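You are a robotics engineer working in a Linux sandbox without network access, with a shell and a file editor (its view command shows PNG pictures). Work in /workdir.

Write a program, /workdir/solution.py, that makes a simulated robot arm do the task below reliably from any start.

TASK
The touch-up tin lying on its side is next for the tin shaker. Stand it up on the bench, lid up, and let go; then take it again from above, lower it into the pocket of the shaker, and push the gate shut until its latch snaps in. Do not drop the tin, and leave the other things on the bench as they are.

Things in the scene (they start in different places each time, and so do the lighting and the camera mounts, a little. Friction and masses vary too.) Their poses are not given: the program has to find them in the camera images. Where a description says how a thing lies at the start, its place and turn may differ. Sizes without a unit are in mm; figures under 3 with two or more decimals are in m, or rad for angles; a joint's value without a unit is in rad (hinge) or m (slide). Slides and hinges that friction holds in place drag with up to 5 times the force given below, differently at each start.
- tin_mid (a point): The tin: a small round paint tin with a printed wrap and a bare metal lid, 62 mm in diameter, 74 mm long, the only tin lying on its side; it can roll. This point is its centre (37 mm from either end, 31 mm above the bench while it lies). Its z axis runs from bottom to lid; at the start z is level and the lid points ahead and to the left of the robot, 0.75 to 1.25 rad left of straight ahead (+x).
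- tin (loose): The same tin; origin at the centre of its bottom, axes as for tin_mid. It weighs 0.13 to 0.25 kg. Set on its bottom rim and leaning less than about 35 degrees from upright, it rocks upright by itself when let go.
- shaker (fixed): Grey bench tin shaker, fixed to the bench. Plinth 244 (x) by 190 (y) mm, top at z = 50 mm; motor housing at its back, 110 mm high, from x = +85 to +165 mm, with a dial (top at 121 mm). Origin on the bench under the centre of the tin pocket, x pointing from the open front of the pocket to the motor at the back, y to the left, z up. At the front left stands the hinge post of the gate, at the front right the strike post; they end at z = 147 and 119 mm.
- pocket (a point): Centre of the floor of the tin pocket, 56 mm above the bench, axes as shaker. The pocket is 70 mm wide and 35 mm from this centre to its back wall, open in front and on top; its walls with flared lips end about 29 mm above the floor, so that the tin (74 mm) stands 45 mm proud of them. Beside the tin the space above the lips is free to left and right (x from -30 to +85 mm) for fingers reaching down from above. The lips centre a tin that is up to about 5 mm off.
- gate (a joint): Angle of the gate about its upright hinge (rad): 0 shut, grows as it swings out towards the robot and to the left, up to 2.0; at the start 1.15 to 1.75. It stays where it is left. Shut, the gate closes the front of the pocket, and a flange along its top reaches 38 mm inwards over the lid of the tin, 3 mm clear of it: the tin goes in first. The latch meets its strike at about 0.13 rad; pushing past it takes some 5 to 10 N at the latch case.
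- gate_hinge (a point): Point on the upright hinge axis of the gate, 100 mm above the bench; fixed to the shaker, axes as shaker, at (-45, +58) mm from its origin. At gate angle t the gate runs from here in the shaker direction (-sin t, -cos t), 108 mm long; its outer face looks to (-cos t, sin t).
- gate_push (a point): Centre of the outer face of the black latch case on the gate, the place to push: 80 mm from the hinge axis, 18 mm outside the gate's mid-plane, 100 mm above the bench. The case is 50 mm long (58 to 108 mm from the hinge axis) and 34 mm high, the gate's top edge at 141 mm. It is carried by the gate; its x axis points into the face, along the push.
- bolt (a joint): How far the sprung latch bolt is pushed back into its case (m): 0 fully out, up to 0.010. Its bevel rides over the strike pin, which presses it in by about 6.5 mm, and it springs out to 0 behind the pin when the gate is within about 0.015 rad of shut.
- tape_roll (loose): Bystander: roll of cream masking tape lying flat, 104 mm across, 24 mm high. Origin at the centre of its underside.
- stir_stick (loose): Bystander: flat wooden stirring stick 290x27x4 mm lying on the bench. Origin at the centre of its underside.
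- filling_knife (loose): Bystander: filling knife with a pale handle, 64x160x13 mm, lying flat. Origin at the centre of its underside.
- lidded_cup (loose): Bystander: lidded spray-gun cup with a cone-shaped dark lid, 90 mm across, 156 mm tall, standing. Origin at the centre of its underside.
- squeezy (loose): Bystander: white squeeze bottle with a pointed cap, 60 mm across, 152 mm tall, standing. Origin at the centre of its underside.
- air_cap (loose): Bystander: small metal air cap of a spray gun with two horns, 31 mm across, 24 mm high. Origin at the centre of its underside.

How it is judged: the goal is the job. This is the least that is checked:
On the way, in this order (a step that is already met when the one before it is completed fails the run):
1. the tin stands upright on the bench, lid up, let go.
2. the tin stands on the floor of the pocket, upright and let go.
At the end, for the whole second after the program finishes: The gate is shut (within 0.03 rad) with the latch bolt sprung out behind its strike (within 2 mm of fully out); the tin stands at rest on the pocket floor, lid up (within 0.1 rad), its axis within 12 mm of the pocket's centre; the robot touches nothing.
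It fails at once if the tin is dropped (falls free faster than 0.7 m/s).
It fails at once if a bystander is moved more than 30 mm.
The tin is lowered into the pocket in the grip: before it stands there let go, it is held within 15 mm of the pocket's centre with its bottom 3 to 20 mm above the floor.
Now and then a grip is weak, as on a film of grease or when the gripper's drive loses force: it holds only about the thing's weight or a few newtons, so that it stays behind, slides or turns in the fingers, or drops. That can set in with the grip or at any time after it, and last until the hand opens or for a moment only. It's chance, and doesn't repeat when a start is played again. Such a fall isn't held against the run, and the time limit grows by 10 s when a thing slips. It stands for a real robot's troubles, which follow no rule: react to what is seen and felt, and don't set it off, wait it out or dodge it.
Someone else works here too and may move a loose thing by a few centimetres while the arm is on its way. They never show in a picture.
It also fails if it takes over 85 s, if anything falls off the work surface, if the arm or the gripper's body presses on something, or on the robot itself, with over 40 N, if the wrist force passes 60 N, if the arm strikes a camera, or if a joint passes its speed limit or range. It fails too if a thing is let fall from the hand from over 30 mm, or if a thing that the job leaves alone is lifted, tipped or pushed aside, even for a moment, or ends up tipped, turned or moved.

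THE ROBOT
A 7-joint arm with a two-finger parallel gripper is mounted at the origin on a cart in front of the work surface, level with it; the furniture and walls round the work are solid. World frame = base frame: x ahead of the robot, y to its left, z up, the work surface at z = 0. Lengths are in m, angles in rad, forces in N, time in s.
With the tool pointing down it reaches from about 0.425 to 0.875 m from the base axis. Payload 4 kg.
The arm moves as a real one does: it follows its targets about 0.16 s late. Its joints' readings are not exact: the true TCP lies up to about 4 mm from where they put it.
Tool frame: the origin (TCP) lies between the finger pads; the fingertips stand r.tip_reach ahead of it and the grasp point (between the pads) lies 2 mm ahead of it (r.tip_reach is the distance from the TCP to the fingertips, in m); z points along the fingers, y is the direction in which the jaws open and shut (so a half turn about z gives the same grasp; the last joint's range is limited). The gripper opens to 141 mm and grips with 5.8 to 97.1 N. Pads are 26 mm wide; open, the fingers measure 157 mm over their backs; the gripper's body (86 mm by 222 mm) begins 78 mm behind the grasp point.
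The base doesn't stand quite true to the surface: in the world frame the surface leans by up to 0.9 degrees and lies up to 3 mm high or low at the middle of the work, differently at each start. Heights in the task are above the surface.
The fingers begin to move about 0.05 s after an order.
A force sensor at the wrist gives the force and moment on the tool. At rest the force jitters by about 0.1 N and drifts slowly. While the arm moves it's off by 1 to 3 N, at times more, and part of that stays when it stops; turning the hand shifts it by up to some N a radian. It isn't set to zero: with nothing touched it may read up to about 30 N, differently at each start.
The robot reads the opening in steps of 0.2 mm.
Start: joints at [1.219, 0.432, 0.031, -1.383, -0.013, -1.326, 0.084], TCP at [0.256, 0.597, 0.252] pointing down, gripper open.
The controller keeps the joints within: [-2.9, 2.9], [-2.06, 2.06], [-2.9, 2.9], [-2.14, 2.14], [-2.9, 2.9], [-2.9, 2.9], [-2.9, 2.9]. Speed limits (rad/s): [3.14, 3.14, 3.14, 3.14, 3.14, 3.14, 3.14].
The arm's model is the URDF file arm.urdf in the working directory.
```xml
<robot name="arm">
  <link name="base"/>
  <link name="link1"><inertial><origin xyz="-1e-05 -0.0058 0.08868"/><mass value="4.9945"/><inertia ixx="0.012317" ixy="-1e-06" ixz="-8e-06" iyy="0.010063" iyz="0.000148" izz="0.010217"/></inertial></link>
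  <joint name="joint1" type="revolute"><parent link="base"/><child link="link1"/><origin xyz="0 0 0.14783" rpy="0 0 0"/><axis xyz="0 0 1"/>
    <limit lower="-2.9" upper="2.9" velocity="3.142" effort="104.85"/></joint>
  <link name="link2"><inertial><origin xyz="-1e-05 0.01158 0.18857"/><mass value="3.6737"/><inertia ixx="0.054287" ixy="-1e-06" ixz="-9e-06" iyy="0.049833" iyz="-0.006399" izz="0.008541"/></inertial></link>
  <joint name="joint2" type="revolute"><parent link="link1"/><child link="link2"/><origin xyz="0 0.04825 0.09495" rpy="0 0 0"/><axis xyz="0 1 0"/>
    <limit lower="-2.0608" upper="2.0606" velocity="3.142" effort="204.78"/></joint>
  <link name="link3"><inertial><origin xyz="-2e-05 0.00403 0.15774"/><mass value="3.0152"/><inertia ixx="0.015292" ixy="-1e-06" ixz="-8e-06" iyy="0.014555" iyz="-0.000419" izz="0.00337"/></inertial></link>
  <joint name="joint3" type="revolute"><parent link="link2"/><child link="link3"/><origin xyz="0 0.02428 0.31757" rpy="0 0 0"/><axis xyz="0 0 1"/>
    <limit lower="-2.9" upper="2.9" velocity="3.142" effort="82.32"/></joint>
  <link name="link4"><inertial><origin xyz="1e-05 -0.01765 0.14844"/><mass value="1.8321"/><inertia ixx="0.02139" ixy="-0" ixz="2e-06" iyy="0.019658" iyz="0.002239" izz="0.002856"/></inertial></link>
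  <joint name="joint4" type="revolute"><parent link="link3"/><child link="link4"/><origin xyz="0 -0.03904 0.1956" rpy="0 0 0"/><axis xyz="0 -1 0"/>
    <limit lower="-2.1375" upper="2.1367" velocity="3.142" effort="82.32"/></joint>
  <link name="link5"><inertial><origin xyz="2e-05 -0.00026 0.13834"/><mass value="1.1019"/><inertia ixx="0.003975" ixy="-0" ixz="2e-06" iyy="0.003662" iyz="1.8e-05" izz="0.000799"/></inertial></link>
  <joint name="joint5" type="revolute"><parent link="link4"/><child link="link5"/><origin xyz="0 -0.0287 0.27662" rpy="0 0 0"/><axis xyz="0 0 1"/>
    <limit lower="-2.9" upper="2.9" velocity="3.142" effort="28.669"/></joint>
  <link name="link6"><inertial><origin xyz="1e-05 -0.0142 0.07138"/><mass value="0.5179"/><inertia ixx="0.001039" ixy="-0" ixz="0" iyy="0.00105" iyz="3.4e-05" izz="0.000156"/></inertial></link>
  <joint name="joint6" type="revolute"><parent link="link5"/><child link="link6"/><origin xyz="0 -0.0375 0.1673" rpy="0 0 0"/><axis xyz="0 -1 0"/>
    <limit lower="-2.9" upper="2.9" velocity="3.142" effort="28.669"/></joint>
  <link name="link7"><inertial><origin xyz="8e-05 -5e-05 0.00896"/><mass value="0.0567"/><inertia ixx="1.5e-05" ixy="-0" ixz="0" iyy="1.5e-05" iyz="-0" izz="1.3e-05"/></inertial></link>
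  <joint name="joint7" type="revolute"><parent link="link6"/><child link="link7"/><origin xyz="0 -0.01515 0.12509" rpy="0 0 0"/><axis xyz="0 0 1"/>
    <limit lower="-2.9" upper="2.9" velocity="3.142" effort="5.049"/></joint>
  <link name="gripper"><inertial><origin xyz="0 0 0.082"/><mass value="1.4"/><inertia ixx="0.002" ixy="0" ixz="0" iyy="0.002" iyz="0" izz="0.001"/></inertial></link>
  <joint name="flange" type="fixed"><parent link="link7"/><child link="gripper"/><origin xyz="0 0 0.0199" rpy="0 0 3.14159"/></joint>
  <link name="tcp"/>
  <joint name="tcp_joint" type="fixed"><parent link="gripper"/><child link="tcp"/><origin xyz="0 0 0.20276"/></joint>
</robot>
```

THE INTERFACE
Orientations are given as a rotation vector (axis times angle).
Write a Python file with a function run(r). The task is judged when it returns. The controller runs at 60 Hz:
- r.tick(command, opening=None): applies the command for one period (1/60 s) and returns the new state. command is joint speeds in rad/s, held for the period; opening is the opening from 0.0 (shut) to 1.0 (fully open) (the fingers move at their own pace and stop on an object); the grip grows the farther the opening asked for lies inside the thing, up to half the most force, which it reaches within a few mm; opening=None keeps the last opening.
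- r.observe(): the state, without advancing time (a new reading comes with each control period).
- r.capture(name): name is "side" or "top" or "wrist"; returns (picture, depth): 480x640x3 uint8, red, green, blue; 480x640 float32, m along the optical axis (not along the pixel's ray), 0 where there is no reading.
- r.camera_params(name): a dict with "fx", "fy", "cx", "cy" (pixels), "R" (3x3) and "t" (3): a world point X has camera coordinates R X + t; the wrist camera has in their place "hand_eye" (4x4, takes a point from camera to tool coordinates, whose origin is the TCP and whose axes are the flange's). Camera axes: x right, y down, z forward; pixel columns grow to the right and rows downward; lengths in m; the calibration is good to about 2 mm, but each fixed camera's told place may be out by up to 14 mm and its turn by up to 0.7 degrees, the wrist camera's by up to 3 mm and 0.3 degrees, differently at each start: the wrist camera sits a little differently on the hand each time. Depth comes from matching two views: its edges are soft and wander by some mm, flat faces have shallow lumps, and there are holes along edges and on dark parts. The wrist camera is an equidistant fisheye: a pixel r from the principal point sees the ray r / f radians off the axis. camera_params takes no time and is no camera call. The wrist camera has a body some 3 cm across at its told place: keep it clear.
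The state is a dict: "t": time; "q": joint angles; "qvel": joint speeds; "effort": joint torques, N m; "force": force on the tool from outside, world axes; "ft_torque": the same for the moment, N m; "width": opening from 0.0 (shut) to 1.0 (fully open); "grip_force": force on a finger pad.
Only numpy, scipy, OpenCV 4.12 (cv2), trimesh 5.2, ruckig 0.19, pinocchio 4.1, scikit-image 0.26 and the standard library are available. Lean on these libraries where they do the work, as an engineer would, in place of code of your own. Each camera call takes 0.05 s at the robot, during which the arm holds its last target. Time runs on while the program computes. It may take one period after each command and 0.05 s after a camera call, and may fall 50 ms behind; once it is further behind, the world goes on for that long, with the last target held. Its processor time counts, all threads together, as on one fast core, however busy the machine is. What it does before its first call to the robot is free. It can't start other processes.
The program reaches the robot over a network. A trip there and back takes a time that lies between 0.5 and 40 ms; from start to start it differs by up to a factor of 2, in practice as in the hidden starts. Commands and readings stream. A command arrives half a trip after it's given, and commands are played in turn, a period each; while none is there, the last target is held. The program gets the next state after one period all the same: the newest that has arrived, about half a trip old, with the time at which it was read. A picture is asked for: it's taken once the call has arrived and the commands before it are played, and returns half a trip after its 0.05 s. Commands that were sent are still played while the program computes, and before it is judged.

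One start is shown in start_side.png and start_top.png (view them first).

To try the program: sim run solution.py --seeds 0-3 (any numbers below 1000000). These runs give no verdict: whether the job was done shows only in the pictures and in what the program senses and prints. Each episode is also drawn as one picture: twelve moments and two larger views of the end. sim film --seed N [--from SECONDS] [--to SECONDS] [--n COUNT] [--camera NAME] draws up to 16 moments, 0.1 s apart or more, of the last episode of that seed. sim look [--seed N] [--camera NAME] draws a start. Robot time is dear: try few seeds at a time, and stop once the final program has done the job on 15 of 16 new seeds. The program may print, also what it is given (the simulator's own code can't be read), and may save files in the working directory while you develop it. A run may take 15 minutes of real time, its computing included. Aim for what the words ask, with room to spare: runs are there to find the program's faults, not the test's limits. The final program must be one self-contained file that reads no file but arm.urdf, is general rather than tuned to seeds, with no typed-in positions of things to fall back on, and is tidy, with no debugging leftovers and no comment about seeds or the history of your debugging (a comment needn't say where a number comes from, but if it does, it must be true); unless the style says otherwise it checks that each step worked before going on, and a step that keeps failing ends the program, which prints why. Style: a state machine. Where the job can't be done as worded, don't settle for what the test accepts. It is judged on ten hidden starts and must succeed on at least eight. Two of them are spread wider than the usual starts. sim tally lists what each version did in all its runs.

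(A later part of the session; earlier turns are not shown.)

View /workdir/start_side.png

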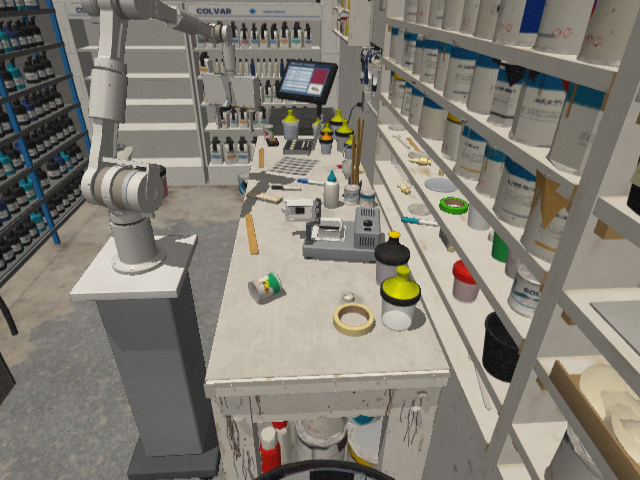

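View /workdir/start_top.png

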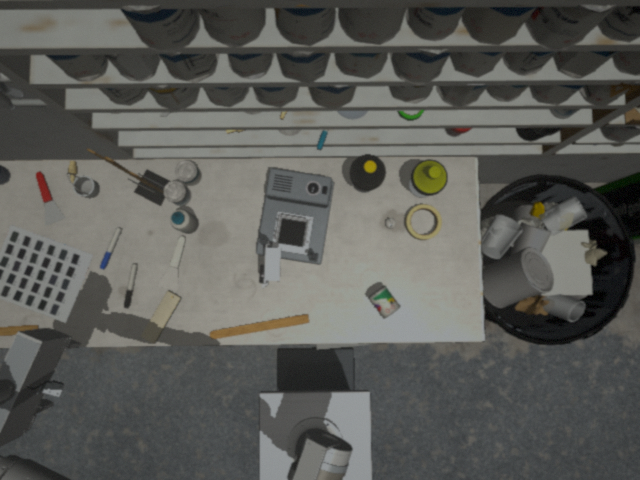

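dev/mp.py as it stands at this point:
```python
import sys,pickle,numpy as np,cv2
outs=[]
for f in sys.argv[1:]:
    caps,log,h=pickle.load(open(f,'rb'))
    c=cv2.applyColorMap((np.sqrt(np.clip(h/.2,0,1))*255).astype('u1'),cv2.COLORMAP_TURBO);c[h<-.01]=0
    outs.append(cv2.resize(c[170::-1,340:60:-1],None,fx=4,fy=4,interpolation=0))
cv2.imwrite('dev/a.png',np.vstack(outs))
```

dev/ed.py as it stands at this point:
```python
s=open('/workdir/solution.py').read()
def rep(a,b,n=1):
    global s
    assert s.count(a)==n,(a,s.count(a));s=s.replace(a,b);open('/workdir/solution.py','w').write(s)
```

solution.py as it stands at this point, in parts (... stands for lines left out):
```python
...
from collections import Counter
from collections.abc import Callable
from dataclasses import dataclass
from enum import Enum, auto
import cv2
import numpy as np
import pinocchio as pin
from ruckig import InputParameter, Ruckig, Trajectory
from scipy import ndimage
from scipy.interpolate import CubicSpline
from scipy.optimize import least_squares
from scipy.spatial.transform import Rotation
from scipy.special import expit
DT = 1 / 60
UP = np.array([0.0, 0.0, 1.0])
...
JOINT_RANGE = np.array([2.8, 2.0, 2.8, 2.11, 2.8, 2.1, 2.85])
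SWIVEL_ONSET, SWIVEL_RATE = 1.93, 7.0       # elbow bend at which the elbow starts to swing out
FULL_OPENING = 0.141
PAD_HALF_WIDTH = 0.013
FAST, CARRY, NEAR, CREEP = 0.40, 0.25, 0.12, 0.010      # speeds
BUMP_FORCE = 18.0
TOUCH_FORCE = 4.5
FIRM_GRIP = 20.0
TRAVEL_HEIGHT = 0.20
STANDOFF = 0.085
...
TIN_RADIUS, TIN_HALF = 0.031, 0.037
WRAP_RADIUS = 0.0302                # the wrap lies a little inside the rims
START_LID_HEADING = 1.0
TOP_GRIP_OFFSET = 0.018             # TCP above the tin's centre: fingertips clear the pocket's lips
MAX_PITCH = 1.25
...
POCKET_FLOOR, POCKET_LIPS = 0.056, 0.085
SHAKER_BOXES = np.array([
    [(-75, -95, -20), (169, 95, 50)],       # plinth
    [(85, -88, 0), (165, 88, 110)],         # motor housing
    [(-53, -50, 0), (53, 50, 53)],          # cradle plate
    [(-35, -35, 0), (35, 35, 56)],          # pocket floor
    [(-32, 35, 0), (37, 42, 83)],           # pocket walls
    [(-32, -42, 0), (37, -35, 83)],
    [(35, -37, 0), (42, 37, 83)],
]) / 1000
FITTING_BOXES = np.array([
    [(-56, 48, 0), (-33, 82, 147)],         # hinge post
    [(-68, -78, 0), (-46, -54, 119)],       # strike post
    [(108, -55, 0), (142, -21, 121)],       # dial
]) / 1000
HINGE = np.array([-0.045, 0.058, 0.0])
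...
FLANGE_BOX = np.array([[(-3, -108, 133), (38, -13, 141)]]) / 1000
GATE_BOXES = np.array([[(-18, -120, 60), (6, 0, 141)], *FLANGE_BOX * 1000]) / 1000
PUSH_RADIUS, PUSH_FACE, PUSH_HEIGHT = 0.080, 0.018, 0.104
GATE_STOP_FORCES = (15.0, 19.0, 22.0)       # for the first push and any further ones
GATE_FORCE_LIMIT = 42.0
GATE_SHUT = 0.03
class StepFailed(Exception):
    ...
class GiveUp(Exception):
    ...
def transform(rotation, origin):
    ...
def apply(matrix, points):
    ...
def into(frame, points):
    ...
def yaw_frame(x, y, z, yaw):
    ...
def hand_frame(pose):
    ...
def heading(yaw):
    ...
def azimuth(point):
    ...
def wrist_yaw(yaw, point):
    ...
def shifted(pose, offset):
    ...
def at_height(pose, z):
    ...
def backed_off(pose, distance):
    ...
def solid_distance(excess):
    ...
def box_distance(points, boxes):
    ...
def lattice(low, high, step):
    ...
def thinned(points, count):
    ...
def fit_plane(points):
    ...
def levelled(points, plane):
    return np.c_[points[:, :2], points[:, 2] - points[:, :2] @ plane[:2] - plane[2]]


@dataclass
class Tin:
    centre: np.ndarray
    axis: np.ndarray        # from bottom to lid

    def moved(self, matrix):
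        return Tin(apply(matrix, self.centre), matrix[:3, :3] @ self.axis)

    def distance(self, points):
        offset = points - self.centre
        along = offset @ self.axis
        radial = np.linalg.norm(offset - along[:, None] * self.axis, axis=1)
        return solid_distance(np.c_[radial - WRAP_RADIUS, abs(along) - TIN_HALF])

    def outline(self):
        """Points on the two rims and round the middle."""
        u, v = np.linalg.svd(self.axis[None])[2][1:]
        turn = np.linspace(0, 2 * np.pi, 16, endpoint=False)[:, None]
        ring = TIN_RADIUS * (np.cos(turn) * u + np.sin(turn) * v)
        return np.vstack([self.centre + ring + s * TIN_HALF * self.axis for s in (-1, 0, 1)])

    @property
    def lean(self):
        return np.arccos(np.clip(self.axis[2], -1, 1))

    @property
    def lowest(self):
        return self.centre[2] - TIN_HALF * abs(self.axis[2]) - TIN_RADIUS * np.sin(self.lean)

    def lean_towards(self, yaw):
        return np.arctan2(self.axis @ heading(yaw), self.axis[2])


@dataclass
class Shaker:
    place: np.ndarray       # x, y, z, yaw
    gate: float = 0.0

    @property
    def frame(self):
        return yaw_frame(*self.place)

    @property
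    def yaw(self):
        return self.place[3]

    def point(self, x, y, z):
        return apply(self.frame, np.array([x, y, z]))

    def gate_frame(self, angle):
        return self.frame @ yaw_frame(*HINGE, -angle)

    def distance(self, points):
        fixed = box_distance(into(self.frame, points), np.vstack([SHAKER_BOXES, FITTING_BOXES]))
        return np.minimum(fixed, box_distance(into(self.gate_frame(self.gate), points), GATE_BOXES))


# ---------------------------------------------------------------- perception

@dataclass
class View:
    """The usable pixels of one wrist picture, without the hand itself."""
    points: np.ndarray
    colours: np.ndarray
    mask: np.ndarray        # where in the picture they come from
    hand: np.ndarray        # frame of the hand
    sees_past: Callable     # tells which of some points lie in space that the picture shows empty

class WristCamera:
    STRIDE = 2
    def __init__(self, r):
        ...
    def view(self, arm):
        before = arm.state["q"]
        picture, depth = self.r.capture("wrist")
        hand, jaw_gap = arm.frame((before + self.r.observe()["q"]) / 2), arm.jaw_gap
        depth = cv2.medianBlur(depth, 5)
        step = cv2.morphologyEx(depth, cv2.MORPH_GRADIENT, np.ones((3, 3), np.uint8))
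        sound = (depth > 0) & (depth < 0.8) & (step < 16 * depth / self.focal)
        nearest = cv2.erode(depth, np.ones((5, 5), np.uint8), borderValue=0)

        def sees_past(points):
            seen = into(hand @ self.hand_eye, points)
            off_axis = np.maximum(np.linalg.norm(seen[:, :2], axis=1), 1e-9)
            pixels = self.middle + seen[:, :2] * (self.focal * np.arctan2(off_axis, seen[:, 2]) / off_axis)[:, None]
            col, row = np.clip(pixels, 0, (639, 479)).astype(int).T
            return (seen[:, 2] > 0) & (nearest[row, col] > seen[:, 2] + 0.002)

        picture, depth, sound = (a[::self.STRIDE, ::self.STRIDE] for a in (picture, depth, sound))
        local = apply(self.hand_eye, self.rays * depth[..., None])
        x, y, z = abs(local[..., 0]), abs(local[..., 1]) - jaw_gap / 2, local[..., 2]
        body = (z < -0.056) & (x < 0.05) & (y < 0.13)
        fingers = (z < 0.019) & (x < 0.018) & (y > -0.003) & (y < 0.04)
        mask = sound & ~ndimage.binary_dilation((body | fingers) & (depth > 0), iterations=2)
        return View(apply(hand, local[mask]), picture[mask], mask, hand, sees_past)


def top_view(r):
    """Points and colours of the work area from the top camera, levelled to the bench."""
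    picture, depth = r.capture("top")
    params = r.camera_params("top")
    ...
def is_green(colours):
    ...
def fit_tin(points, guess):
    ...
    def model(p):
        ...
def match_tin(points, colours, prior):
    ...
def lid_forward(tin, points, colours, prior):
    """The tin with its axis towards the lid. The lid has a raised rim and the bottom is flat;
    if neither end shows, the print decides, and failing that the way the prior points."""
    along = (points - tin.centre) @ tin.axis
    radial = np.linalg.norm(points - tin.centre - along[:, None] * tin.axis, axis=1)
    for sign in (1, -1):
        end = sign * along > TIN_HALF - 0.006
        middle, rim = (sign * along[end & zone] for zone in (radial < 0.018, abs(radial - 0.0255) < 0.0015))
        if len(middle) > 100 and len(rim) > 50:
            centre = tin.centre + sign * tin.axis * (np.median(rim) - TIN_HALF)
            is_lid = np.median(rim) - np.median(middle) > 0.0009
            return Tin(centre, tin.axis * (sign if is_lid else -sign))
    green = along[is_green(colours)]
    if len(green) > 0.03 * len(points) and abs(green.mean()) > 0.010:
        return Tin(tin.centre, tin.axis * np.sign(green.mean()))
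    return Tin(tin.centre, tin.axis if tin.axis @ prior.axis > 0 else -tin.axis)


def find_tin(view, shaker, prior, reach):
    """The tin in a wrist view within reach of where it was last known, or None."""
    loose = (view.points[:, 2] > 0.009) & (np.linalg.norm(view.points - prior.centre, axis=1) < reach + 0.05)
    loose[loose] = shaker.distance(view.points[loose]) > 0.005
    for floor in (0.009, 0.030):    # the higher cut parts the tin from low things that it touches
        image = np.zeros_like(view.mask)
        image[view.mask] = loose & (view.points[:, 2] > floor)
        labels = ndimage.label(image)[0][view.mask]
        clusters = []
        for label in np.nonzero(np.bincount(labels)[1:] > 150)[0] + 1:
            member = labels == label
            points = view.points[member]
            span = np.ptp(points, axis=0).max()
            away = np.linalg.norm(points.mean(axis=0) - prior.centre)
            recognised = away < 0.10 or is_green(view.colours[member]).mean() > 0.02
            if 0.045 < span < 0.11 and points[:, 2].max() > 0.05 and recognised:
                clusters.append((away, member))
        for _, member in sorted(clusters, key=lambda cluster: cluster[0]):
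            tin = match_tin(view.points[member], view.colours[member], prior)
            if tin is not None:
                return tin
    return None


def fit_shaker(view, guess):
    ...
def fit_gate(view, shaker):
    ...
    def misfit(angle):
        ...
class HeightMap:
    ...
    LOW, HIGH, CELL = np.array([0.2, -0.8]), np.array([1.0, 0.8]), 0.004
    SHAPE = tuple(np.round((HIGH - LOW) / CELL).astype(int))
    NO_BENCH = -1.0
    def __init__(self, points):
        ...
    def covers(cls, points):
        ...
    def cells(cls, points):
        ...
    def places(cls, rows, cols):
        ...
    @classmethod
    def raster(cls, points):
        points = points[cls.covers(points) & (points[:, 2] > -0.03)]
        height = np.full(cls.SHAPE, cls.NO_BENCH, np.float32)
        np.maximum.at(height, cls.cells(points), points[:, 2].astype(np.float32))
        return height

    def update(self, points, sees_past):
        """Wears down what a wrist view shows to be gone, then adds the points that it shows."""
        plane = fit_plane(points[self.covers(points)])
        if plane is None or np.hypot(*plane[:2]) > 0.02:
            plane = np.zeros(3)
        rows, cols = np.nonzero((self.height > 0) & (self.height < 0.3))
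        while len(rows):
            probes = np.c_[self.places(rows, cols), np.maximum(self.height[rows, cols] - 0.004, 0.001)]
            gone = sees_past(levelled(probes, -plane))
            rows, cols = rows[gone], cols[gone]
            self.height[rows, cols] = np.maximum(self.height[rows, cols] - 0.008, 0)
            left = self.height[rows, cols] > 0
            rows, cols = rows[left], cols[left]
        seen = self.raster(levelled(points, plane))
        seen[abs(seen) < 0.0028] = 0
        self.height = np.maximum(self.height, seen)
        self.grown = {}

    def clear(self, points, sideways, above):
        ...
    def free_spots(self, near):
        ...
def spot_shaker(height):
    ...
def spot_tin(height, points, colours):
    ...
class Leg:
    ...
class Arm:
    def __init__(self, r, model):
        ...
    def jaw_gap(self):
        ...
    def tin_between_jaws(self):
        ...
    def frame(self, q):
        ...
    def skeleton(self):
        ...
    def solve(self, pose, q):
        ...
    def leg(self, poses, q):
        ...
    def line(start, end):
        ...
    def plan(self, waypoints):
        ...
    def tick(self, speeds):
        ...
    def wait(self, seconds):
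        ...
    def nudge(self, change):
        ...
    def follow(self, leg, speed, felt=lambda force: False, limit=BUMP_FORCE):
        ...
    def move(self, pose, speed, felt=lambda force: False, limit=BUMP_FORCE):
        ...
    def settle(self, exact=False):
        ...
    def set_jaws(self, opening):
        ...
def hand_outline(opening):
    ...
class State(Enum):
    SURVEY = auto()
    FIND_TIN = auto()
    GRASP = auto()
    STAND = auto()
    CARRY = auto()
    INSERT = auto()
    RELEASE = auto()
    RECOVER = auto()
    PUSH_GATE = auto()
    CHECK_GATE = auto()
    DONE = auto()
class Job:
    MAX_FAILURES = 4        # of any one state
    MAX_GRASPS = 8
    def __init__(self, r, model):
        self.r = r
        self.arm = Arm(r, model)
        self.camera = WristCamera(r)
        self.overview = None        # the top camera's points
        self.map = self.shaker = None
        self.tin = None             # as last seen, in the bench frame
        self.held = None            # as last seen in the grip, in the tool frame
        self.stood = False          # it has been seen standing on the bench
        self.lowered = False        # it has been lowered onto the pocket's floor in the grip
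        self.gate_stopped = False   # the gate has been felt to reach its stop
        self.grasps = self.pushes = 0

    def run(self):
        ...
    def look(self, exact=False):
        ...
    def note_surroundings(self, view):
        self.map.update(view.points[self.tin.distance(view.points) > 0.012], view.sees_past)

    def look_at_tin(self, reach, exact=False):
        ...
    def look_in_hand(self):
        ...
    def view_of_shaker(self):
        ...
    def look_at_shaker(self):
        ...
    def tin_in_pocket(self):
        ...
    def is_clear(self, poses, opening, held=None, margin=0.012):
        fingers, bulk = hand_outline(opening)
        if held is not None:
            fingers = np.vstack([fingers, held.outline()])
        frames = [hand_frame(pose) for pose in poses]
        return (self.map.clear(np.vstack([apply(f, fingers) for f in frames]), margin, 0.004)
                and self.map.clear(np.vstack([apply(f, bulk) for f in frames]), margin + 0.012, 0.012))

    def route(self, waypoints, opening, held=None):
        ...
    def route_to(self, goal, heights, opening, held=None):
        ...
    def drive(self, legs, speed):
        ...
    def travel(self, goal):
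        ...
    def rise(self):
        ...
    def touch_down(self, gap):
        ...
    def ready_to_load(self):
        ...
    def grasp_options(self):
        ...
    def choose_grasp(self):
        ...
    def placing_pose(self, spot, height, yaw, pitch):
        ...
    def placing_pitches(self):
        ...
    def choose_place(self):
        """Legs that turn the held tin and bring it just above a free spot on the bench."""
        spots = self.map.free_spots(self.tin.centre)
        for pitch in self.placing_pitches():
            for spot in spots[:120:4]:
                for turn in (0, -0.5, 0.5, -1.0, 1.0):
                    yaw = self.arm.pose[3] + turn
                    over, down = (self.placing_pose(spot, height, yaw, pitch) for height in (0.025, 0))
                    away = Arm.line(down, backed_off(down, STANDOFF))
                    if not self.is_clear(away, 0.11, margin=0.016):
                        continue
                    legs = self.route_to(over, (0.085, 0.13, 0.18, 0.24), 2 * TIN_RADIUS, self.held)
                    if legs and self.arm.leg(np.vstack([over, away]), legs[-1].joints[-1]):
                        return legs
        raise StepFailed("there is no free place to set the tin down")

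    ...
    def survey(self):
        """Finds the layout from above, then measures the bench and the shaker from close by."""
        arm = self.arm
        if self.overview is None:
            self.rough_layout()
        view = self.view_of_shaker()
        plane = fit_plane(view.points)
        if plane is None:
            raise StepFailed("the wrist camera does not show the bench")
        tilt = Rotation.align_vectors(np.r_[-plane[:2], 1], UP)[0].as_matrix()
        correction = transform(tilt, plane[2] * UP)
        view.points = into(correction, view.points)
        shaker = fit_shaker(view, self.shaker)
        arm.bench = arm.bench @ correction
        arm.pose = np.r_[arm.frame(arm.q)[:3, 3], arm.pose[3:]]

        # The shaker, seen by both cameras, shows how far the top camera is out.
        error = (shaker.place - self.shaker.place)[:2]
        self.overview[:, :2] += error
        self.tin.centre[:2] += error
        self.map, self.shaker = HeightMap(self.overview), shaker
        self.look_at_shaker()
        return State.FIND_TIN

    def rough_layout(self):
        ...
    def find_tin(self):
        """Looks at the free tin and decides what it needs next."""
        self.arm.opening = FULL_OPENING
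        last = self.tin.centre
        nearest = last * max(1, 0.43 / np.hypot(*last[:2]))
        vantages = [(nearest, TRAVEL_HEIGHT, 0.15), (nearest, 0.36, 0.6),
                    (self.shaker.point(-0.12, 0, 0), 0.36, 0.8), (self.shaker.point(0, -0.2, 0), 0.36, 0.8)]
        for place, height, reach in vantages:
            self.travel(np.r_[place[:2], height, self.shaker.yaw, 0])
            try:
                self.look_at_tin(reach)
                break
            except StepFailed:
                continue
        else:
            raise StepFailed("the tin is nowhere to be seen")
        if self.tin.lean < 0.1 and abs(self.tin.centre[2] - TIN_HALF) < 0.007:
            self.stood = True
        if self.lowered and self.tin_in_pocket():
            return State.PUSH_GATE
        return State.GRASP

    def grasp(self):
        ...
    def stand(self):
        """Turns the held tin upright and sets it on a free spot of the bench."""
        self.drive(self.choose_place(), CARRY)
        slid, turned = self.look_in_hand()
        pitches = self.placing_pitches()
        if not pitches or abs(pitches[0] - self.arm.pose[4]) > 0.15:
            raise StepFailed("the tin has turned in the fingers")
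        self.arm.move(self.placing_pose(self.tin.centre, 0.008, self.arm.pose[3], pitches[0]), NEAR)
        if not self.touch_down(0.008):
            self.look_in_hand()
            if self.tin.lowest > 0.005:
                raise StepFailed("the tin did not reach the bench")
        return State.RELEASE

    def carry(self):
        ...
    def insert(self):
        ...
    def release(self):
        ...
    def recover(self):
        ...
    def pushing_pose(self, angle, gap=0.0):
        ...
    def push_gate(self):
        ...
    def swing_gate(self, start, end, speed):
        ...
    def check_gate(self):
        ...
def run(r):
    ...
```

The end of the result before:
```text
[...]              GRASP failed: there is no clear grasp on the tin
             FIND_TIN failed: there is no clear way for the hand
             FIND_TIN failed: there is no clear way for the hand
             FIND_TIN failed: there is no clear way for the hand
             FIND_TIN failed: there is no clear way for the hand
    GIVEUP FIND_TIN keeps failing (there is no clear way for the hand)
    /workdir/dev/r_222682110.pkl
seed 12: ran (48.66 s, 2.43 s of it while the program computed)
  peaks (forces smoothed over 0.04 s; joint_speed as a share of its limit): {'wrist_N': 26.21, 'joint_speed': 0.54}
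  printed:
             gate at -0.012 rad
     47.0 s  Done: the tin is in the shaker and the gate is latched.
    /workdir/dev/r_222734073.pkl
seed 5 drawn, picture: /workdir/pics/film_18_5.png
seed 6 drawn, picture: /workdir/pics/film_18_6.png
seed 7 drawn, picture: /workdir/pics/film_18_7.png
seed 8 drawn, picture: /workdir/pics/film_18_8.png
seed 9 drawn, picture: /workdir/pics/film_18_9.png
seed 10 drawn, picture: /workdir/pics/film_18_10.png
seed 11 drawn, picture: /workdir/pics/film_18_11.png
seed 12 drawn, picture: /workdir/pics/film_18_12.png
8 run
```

```bash
cd /workdir; python dev/mp.py dev/r_222633023.pkl dev/r_222596164.pkl dev/r_222633930.pkl dev/r_222682110.pkl; python -c "
import cv2,numpy as np
a=cv2.imread('dev/a.png');h=len(a)//2;cv2.imwrite('dev/a.png',np.hstack([a[:h],a[h:]]))"; awk '/^seed (6|9|11): /{p=1} /^seed (7|10|12): /{p=0} p' dev/o.txt | grep -v FIND_TIN
```

View /workdir/dev/a.png

```text
seed 6: ran (19.51 s, 2.29 s of it while the program computed)
  peaks (forces smoothed over 0.04 s; joint_speed as a share of its limit): {'wrist_N': 3.22, 'joint_speed': 0.39}
  printed:
      0.0 s  SURVEY
              shaker [ 0.6171  0.1562  0.     -0.05  ] [ 0.6145  0.1577  0.0002 -0.057 ] 0.0
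              shaker [ 0.6145  0.1577  0.0002 -0.057 ] [ 0.6147  0.1578  0.0002 -0.0559] 0.0
              [3] tin [ 0.4503 -0.1595  0.0297] [0.4568 0.8895 0.0087] tool [-0.0012 -0.0093  0.1734] [ 0.403  -0.9152 -0.0087] w 141.1 g 0
      7.3 s  GRASP
              [4] tin [ 0.4496 -0.1546  0.03  ] [0.453  0.8915 0.0074] tool [-0.0039  0.0023  0.0852] [-0.954   0.0035  0.2997] w 141.1 g 0
              [5] tin [ 0.4497 -0.1549  0.0307] [0.4489 0.8936 0.0025] tool [ 0.0004 -0.0009 -0.0017] [-0.9528  0.0013  0.3035] w 141.1 g 0
              [6] tin [ 0.4469 -0.1534  0.05  ] [0.4564 0.8898 0.004 ] tool [-0.0009  0.0019 -0.0014] [-0.953  -0.002   0.3029] w 61.6 g 49
     15.1 s  STAND
             STAND failed: there is no free place to set the tin down
     15.1 s  RECOVER
              [7] tin [ 0.4477 -0.1532  0.0507] [0.4586 0.8886 0.0024] tool [-0.0009  0.0019 -0.0014] [-0.9525 -0.0056  0.3045] w 61.6 g 49
     16.0 s  STAND
             STAND failed: there is no free place to set the tin down
     16.0 s  RECOVER
              [8] tin [ 0.4477 -0.1531  0.0507] [0.4545 0.8907 0.0037] tool [-0.0009  0.0019 -0.0014] [-0.9529 -0.0013  0.3033] w 61.6 g 49
     16.9 s  STAND
             STAND failed: there is no free place to set the tin down
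     16.9 s  RECOVER
              [9] tin [ 0.4477 -0.1531  0.0506] [0.4559 0.89   0.0009] tool [-0.0009  0.0019 -0.0014] [-0.952  -0.0029  0.306 ] w 61.6 g 49
     17.8 s  STAND
             STAND failed: there is no free place to set the tin down
    GIVEUP STAND keeps failing (there is no free place to set the tin down)
    /workdir/dev/r_222596164.pkl
seed 9: ran (19.33 s, 1.1 s of it while the program computed)
  peaks (forces smoothed over 0.04 s; joint_speed as a share of its limit): {'wrist_N': 3.89, 'joint_speed': 0.5}; upsets: ['tin was moved 22 mm at 7.2 s']
  printed:
      0.0 s  SURVEY
              shaker [0.6452 0.0855 0.     0.1   ] [ 0.6327  0.0755 -0.0001  0.1327] 0.0
              shaker [ 0.6327  0.0755 -0.0001  0.1327] [0.6326 0.0762 0.     0.1332] 0.0
              [3] tin [ 0.4217 -0.2906  0.0292] [0.7306 0.6827 0.0116] tool [-0.0203  0.0027  0.1716] [ 0.8123 -0.583  -0.0147] w 141.1 g 0
      7.7 s  GRASP
              [4] tin [ 0.4233 -0.288   0.0294] [0.7291 0.6843 0.0081] tool [0.0024 0.0008 0.0849] [ 0.954  -0.0017  0.2997] w 141.1 g 0
              [5] tin [ 0.43   -0.2822  0.0297] [0.7281 0.6853 0.0117] tool [0.0077 0.0011 0.0024] [ 0.9547 -0.001   0.2975] w 141.1 g 0
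             GRASP failed: the tin has been moved
     13.2 s  RECOVER
              [6] tin [ 0.4219 -0.2907  0.0291] [0.7292 0.6842 0.0084] tool [-0.007   0.0077  0.1709] [ 0.8109 -0.5851 -0.0088] w 141.1 g 0
     16.9 s  GRASP
             GRASP failed: there is no clear grasp on the tin
     16.9 s  RECOVER
     17.3 s  RECOVER
     17.5 s  RECOVER
     17.8 s  RECOVER
    /workdir/dev/r_222633930.pkl
seed 11: ran (27.47 s, 1.28 s of it while the program computed)
  peaks (forces smoothed over 0.04 s; joint_speed as a share of its limit): {'wrist_N': 2.69, 'joint_speed': 0.4}
  printed:
      0.0 s  SURVEY
              shaker [ 0.5812  0.1785  0.     -0.1   ] [ 0.5933  0.1743 -0.0001 -0.1348] 0.0
              shaker [ 0.5933  0.1743 -0.0001 -0.1348] [ 0.5933  0.1742 -0.0001 -0.13  ] 0.0
              [3] tin [ 0.4869 -0.3046  0.0264] [0.5279 0.8493 0.0042] tool [-0.0034 -0.0049  0.1743] [ 0.4148 -0.9099 -0.0044] w 141.1 g 0
      8.1 s  GRASP
              [4] tin [ 0.4891 -0.2964  0.0265] [0.5125 0.8587 0.0067] tool [-0.007   0.0022  0.086 ] [-0.9529  0.0163  0.303 ] w 99.9 g 0
             GRASP failed: there is no clear grasp on the tin
     13.0 s  RECOVER
              [5] tin [ 0.4871 -0.3045  0.0264] [0.5212 0.8534 0.0055] tool [-0.0006  0.0067  0.1739] [ 0.4038 -0.9148 -0.0047] w 141.1 g 0
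     18.6 s  GRASP
              [6] tin [ 0.4893 -0.2963  0.0265] [0.5119 0.859  0.0087] tool [-0.0091  0.0019  0.0866] [-0.9541  0.0123  0.2994] w 99.9 g 0
             GRASP failed: there is no clear grasp on the tin
     23.6 s  RECOVER
     25.4 s  RECOVER
     25.6 s  RECOVER
     25.9 s  RECOVER
    /workdir/dev/r_222682110.pkl
```

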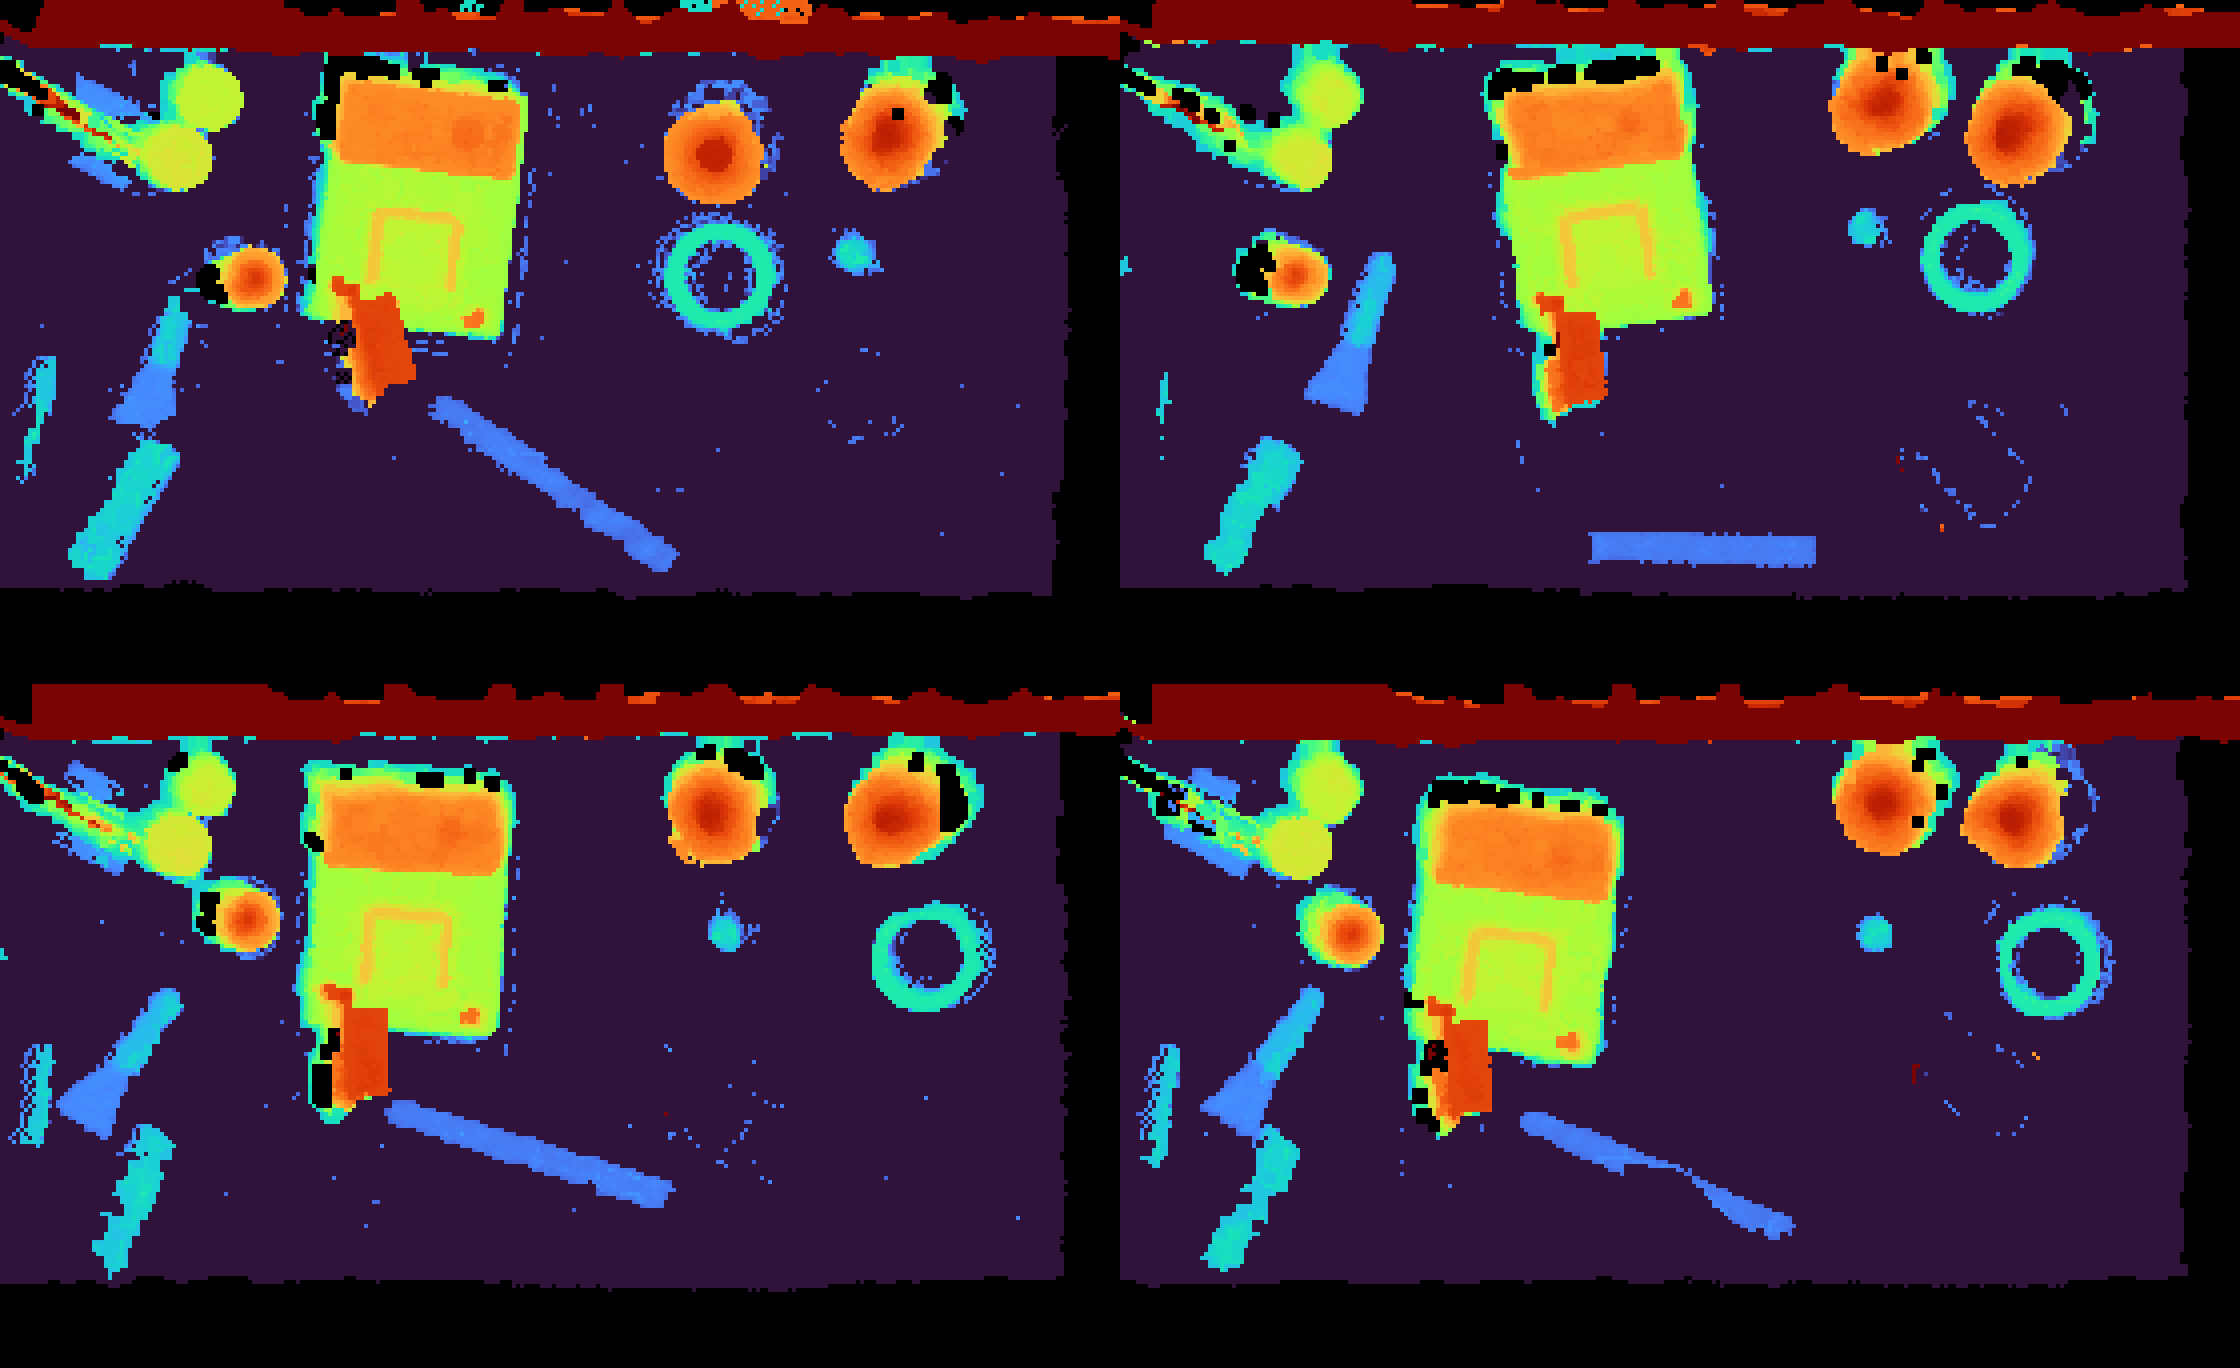

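```bash
cd /workdir; cat > dev/rp.py <<'E'
import sys,glob,pickle,time,numpy as np,cv2
sys.path.insert(0,'.');import solution as S
np.set_printoptions(precision=4,suppress=True,linewidth=200)
def views(f):
    caps,log,h=pickle.load(open(f,'rb'))
    class R:
        def capture(s,n):return c['c']
        def camera_params(s,n):return caps[1]['p']
        def observe(s):return c['s']
        def frame(s,q):return c['hand']
    r=R();cam=S.WristCamera(r)
    for i,c in enumerate(caps):
        if c['n']!='wrist':continue
        r.state=c['s'];r.jaw_gap=c['s']['width']*.141
        yield i,c,cam.view(r)
E
cat > dev/t6.py <<'E'
from rp import *
outs=[]
for f in ['dev/r_222633023.pkl','dev/r_222596164.pkl','dev/r_222633930.pkl','dev/r_222682110.pkl']:
    for i,c,v in views(f):
        if 'tin' not in c:continue
        t=S.Tin(*c['tin']);L=S.into(v.hand,v.points)
        k=(L[:,2]<.035)&(abs(L[:,0])<.06)&(abs(L[:,1])<.14)&(t.distance(v.points)>.012)&(v.points[:,2]>.03)&(S.Shaker(*c['shaker']).distance(v.points)>.01)
        if k.any():print(f,i,k.sum(),L[k][:3].ravel())
        if (f[-7:-4],i) in(('930',4),('930',5),('110',4),('110',3)):
            k=(t.distance(v.points)<.02)&(v.points[:,2]>.009);P=v.points[k]-t.centre;s=P@t.axis;r=np.linalg.norm(P-s[:,None]*t.axis,axis=1)
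            im=np.zeros((300,700,3),'u1');im[np.clip(299-r*6000,0,299).astype(int),np.clip(350+s*6000,0,699).astype(int)]=255;cv2.rectangle(im,(350-222,299-181),(350+222,400),(0,0,255))
            a=c['c'][0][100:400,170:470,::-1].copy();m=cv2.resize(v.mask.astype('u1'),None,fx=2,fy=2,interpolation=0)[100:400,170:470];b=a*m[...,None]
            outs.append(np.hstack([im,a,b]))
cv2.imwrite('dev/a.png',np.vstack(outs))
E
python dev/t6.py
```

View /workdir/dev/a.png

```text
dev/r_222633023.pkl 14 126 [-0.0183 -0.1398  0.0335 -0.019  -0.1392  0.032  -0.0201 -0.1392  0.0344]
dev/r_222596164.pkl 3 2 [ 0.0016 -0.0672 -0.0167  0.0004 -0.0671 -0.0143]
dev/r_222596164.pkl 5 9 [ 0.0046 -0.0668 -0.0166  0.0034 -0.0668 -0.014   0.0047 -0.0669 -0.019 ]
dev/r_222633930.pkl 3 12 [ 0.009  -0.0668 -0.0058  0.0078 -0.0668 -0.003   0.0064 -0.0671  0.0004]
dev/r_222633930.pkl 4 7 [ 0.0037 -0.0673 -0.0125  0.0027 -0.0672 -0.0103  0.0042 -0.0671 -0.0159]
dev/r_222633930.pkl 5 10 [ 0.0051 -0.0671 -0.0156  0.0027 -0.0672 -0.0103  0.0015 -0.0672 -0.0077]
dev/r_222633930.pkl 6 15 [ 0.0065 -0.0671 -0.012   0.0054 -0.0671 -0.0094  0.0066 -0.0673 -0.0144]
dev/r_222682110.pkl 3 8 [-0.0059 -0.0671 -0.026  -0.007  -0.067  -0.0239 -0.0056 -0.0672 -0.0284]
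dev/r_222682110.pkl 4 3 [ 0.0044 -0.0462  0.0066  0.006  -0.0466  0.0002  0.0032 -0.0463  0.0068]
dev/r_222682110.pkl 5 31 [-0.0033 -0.0673  0.0076 -0.0014 -0.0671  0.0009 -0.0023 -0.0668  0.0031]
dev/r_222682110.pkl 6 5 [ 0.0052 -0.0467  0.0047  0.0041 -0.0463  0.0072  0.0041 -0.0468  0.0046]
```

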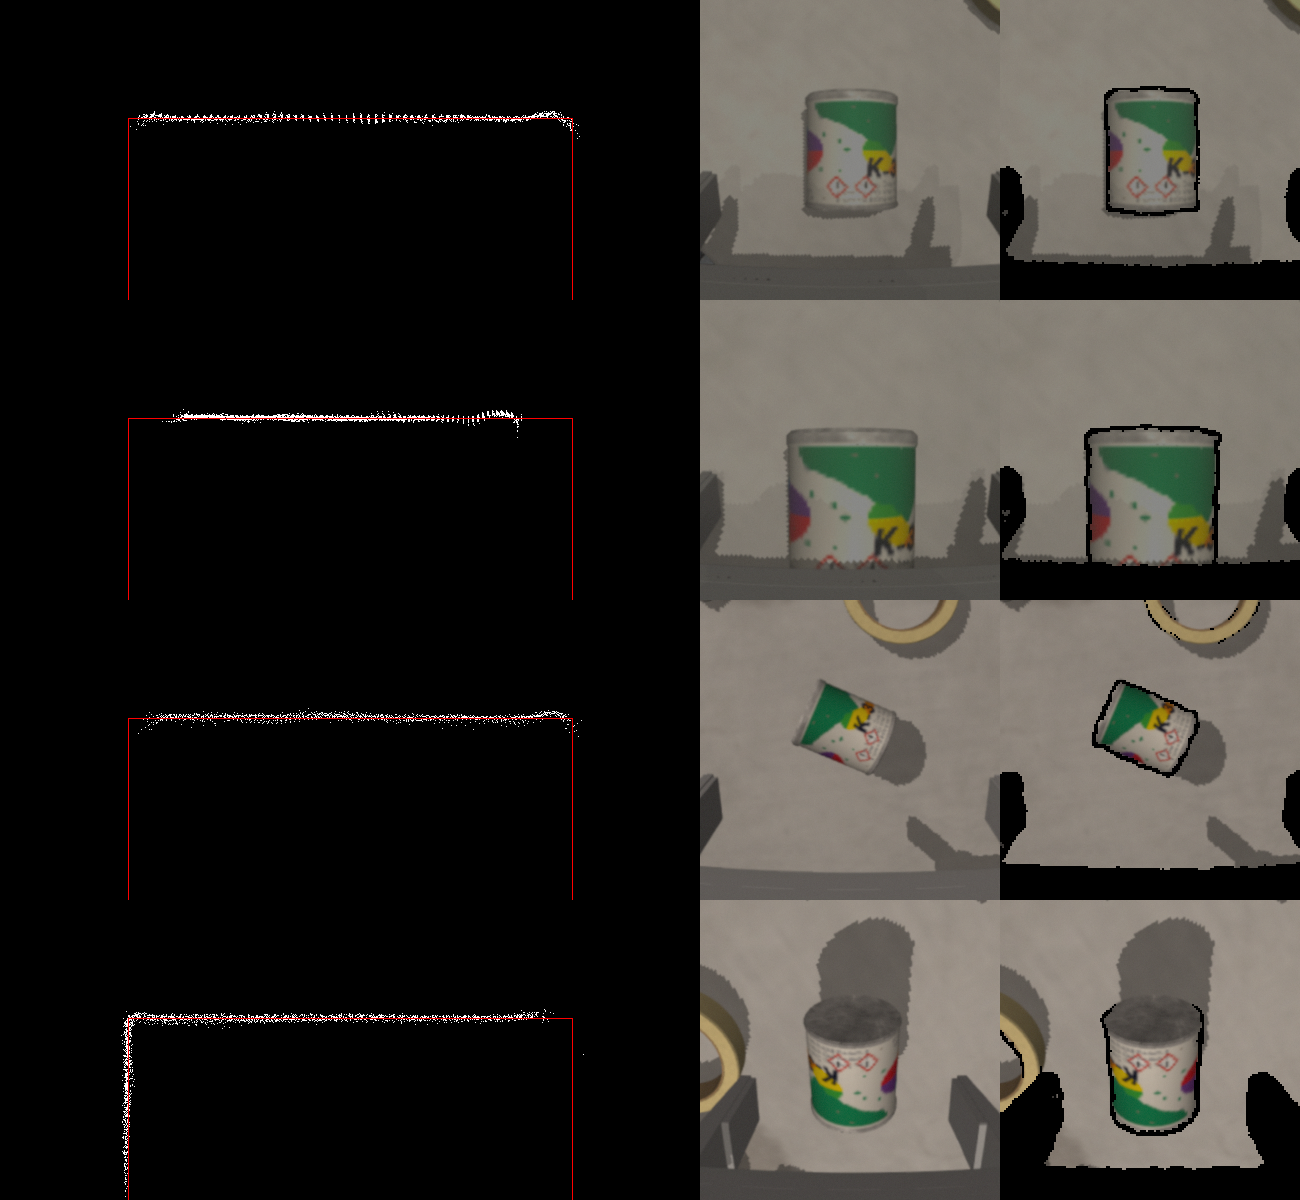

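```bash
cd /workdir; python - <<'E'
import sys;sys.path.insert(0,'dev');from ed import rep
import ed
rep("body = (z < -0.056) & (x < 0.05) & (y < 0.13)","body = (z < -0.052) & (x < 0.055) & (y < 0.13)")
rep("fingers = (z < 0.019) & (x < 0.018) & (y > -0.003) & (y < 0.04)","fingers = (z < 0.022) & (x < 0.021) & (y > -0.007) & (y < 0.045)")
rep('''iterations=2)
        return View(apply(hand, local[mask]), picture[mask], mask, hand, sees_past)''','''iterations=2)
        patches = ndimage.label(mask)[0]
        mask &= np.bincount(patches.ravel())[patches] > 30
        points = apply(hand, local[mask])
        plane = fit_plane(points[HeightMap.covers(points)])
        if plane is None or np.hypot(*plane[:2]) > 0.03:
            plane = np.zeros(3)
        return View(points, picture[mask], mask, hand, plane, sees_past)''')
rep('''    sees_past: Callable     # tells which of some points lie in space that the picture shows empty
''','''    plane: np.ndarray       # the bench as this picture shows it
    sees_past: Callable     # tells which of some points lie in space that the picture shows empty

    def floor_under(self, point):
        return point[:2] @ self.plane[:2] + self.plane[2]
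''')
rep('''    def update(self, points, sees_past):
        """Wears down what a wrist view shows to be gone, then adds the points that it shows."""
        plane = fit_plane(points[self.covers(points)])
        if plane is None or np.hypot(*plane[:2]) > 0.02:
            plane = np.zeros(3)
''','''    def update(self, view, tin):
        """Wears down what a wrist view shows to be gone, then adds what it shows beside the tin."""
''')
rep("gone = sees_past(levelled(probes, -plane))","gone = view.sees_past(levelled(probes, -view.plane))")
rep("self.raster(levelled(points, plane))","self.raster(levelled(view.points[tin.distance(view.points) > 0.012], view.plane))")
rep("        self.map.update(view.points[self.tin.distance(view.points) > 0.012], view.sees_past)\n","        self.map.update(view, self.tin)\n        self.floor = view.floor_under(view.hand[:3, 3])\n")
rep("        self.tin = None             # as","        self.floor = 0.0            # height of the bench under the hand, as last seen\n        self.tin = None             # as")
rep("frames = [hand_frame(pose) for pose in poses]","frames = [hand_frame(shifted(pose, -self.floor * UP)) for pose in poses]")
rep("abs(self.tin.centre[2] - TIN_HALF) < 0.007","abs(self.tin.centre[2] - TIN_HALF - self.floor) < 0.005")
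rep("self.placing_pose(spot, height, yaw, pitch) for","self.placing_pose(spot, self.floor + height, yaw, pitch) for")
rep("self.placing_pose(self.tin.centre, 0.008,","self.placing_pose(self.tin.centre, self.floor + 0.008,")
rep("if self.tin.lowest > 0.005:","if self.tin.lowest > self.floor + 0.005:")
rep('''    loose = (view.points[:, 2] > 0.009) & (np''','''    heights = levelled(view.points, view.plane)[:, 2]
    loose = (heights > 0.009) & (np''')
rep("loose & (view.points[:, 2] > floor)","loose & (heights > cut)");rep("for floor in (0.009, 0.030):","for cut in (0.009, 0.030):")
rep("points[:, 2].max() > 0.05 and","heights[member].max() > 0.05 and")
rep('''        plane = fit_plane(view.points)
        if plane is None:
            raise StepFailed("the wrist camera does not show the bench")
        tilt = Rotation.align_vectors(np.r_[-plane[:2], 1], UP)[0].as_matrix()
        correction = transform(tilt, plane[2] * UP)
''','''        if not view.plane.any():
            raise StepFailed("the wrist camera does not show the bench")
        tilt = Rotation.align_vectors(np.r_[-view.plane[:2], 1], UP)[0].as_matrix()
        correction = transform(tilt, view.plane[2] * UP)
''')
rep('''    green = along[is_green(colours)]
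    if len(green) > 0.03 * len(points) and abs(green.mean()) > 0.010:
        return Tin(tin.centre, tin.axis * np.sign(green.mean()))
    return Tin(tin.centre, tin.axis if tin.axis @ prior.axis > 0 else -tin.axis)
''','''    # Only the side shows, and the hand may hide one end of it.
    ends = np.percentile(along[abs(radial - WRAP_RADIUS) < 0.003], [0.5, 99.5]) + np.array([1, -1]) * (TIN_HALF - 0.002)
    shift = np.clip((prior.centre - tin.centre) @ tin.axis, ends.min(), ends.max())
    shift = ends.mean() if np.ptp(ends) < 0.006 else min(ends, key=lambda end: abs(end - shift))
    green = along[is_green(colours)] - shift
    printed = len(green) > 0.03 * len(points) and abs(green.mean()) > 0.010
    lid_ahead = green.mean() > 0 if printed else tin.axis @ prior.axis > 0
    return Tin(tin.centre + shift * tin.axis, tin.axis if lid_ahead else -tin.axis)
''')
rep('''    shift = np.clip((prior.centre - tin.centre) @ tin.axis, ends.min(), ends.max())
    shift = ends.mean() if np.ptp(ends) < 0.006 else min(ends, key=lambda end: abs(end - shift))
''','''    expected = (prior.centre - tin.centre) @ tin.axis
    shift = shifts.mean() if np.ptp(shifts) < 0.006 else shifts[abs(shifts - expected).argmin()]
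''')
rep('''    ends = np.percentile(along[abs(radial - WRAP_RADIUS) < 0.003], [0.5, 99.5]) + np.array([1, -1]) * (TIN_HALF - 0.002)
''','''    side = along[abs(tin.distance(points)) < 0.003]
    shifts = np.percentile(side, [0.5, 99.5]) + np.array([1, -1]) * (TIN_HALF - 0.002)
''')
E
cat > dev/t7.py <<'E'
from rp import *
for f in sorted(glob.glob('dev/r_2226*.pkl'))+['dev/r_222596164.pkl']:
    for i,c,v in views(f):
        if 'tin' not in c:continue
        t=S.find_tin(v,S.Shaker(*c['shaker']),S.Tin(*c['prior']),.15);L=S.into(v.hand,v.points)
        if t is None:print(f,i,'NONE');continue
        k=(L[:,2]<.035)&(abs(L[:,0])<.06)&(abs(L[:,1])<.13)&(t.distance(v.points)>.012)&(v.points[:,2]>.03)&(S.Shaker(*c['shaker']).distance(v.points)>.01)
        d=t.centre-c['tin'][0]
        if k.any() or abs(d).max()>.001 or t.axis@c['tin'][1]<.999:print(f,i,k.sum(),L[k][:2].ravel(),d,t.axis@c['tin'][1])
E
python dev/t7.py; sim run dev/rec.py --seeds 5,6,9,11 > dev/o.txt; grep -v -e '\] tin' -e 'shaker \[' -e ' s  [A-Z_]*$' dev/o.txt
```

```text
dev/r_222633023.pkl 3 0 [] [0.0009 0.0014 0.0001] 0.9999999342295977
dev/r_222633930.pkl 3 0 [] [0.0012 0.0011 0.0001] 0.999999990651925
dev/r_222633930.pkl 5 0 [] [-0.0052 -0.0048 -0.0001] 0.999999998369383
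dev/r_222633930.pkl 6 0 [] [0.0011 0.0011 0.0001] 0.999999759974658
dev/r_222649897.pkl 3 0 [] [0.0014 0.0019 0.    ] 0.999999627456594
dev/r_222650073.pkl 3 0 [] [0.0018 0.0017 0.0001] 0.9999982948209857
dev/r_222682110.pkl 3 0 [] [0.0009 0.0014 0.0001] 0.9999999639147328
dev/r_222682110.pkl 5 0 [] [0.0009 0.0015 0.0002] 0.9999999649614304
dev/r_222596164.pkl 3 0 [] [0.0008 0.0014 0.0002] 0.9999999417569062
seed 5: ran (48.03 s, 2.25 s of it while the program computed)
  peaks (forces smoothed over 0.04 s; joint_speed as a share of its limit): {'wrist_N': 26.47, 'joint_speed': 0.53}
  printed:
             gate at -0.017 rad
     46.3 s  Done: the tin is in the shaker and the gate is latched.
    /workdir/dev/r_222898390.pkl
seed 6: ran (47.61 s, 2.33 s of it while the program computed)
  peaks (forces smoothed over 0.04 s; joint_speed as a share of its limit): {'wrist_N': 27.74, 'joint_speed': 0.54}
  printed:
             gate at -0.002 rad
     46.0 s  Done: the tin is in the shaker and the gate is latched.
    /workdir/dev/r_222901074.pkl
seed 9: ran (48.78 s, 2.2 s of it while the program computed)
  peaks (forces smoothed over 0.04 s; joint_speed as a share of its limit): {'wrist_N': 24.98, 'joint_speed': 0.53}; upsets: ['tin was moved 22 mm at 5.5 s']
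  printed:
             gate at -0.009 rad
     47.1 s  Done: the tin is in the shaker and the gate is latched.
    /workdir/dev/r_222903450.pkl
seed 11: ran (49.54 s, 2.46 s of it while the program computed)
  peaks (forces smoothed over 0.04 s; joint_speed as a share of its limit): {'wrist_N': 27.25, 'joint_speed': 0.54}
  printed:
             gate at -0.015 rad
     47.8 s  Done: the tin is in the shaker and the gate is latched.
    /workdir/dev/r_222905885.pkl
seed 5 drawn, picture: /workdir/pics/film_22_5.png
seed 6 drawn, picture: /workdir/pics/film_22_6.png
seed 9 drawn, picture: /workdir/pics/film_22_9.png
seed 11 drawn, picture: /workdir/pics/film_22_11.png
4 run
```

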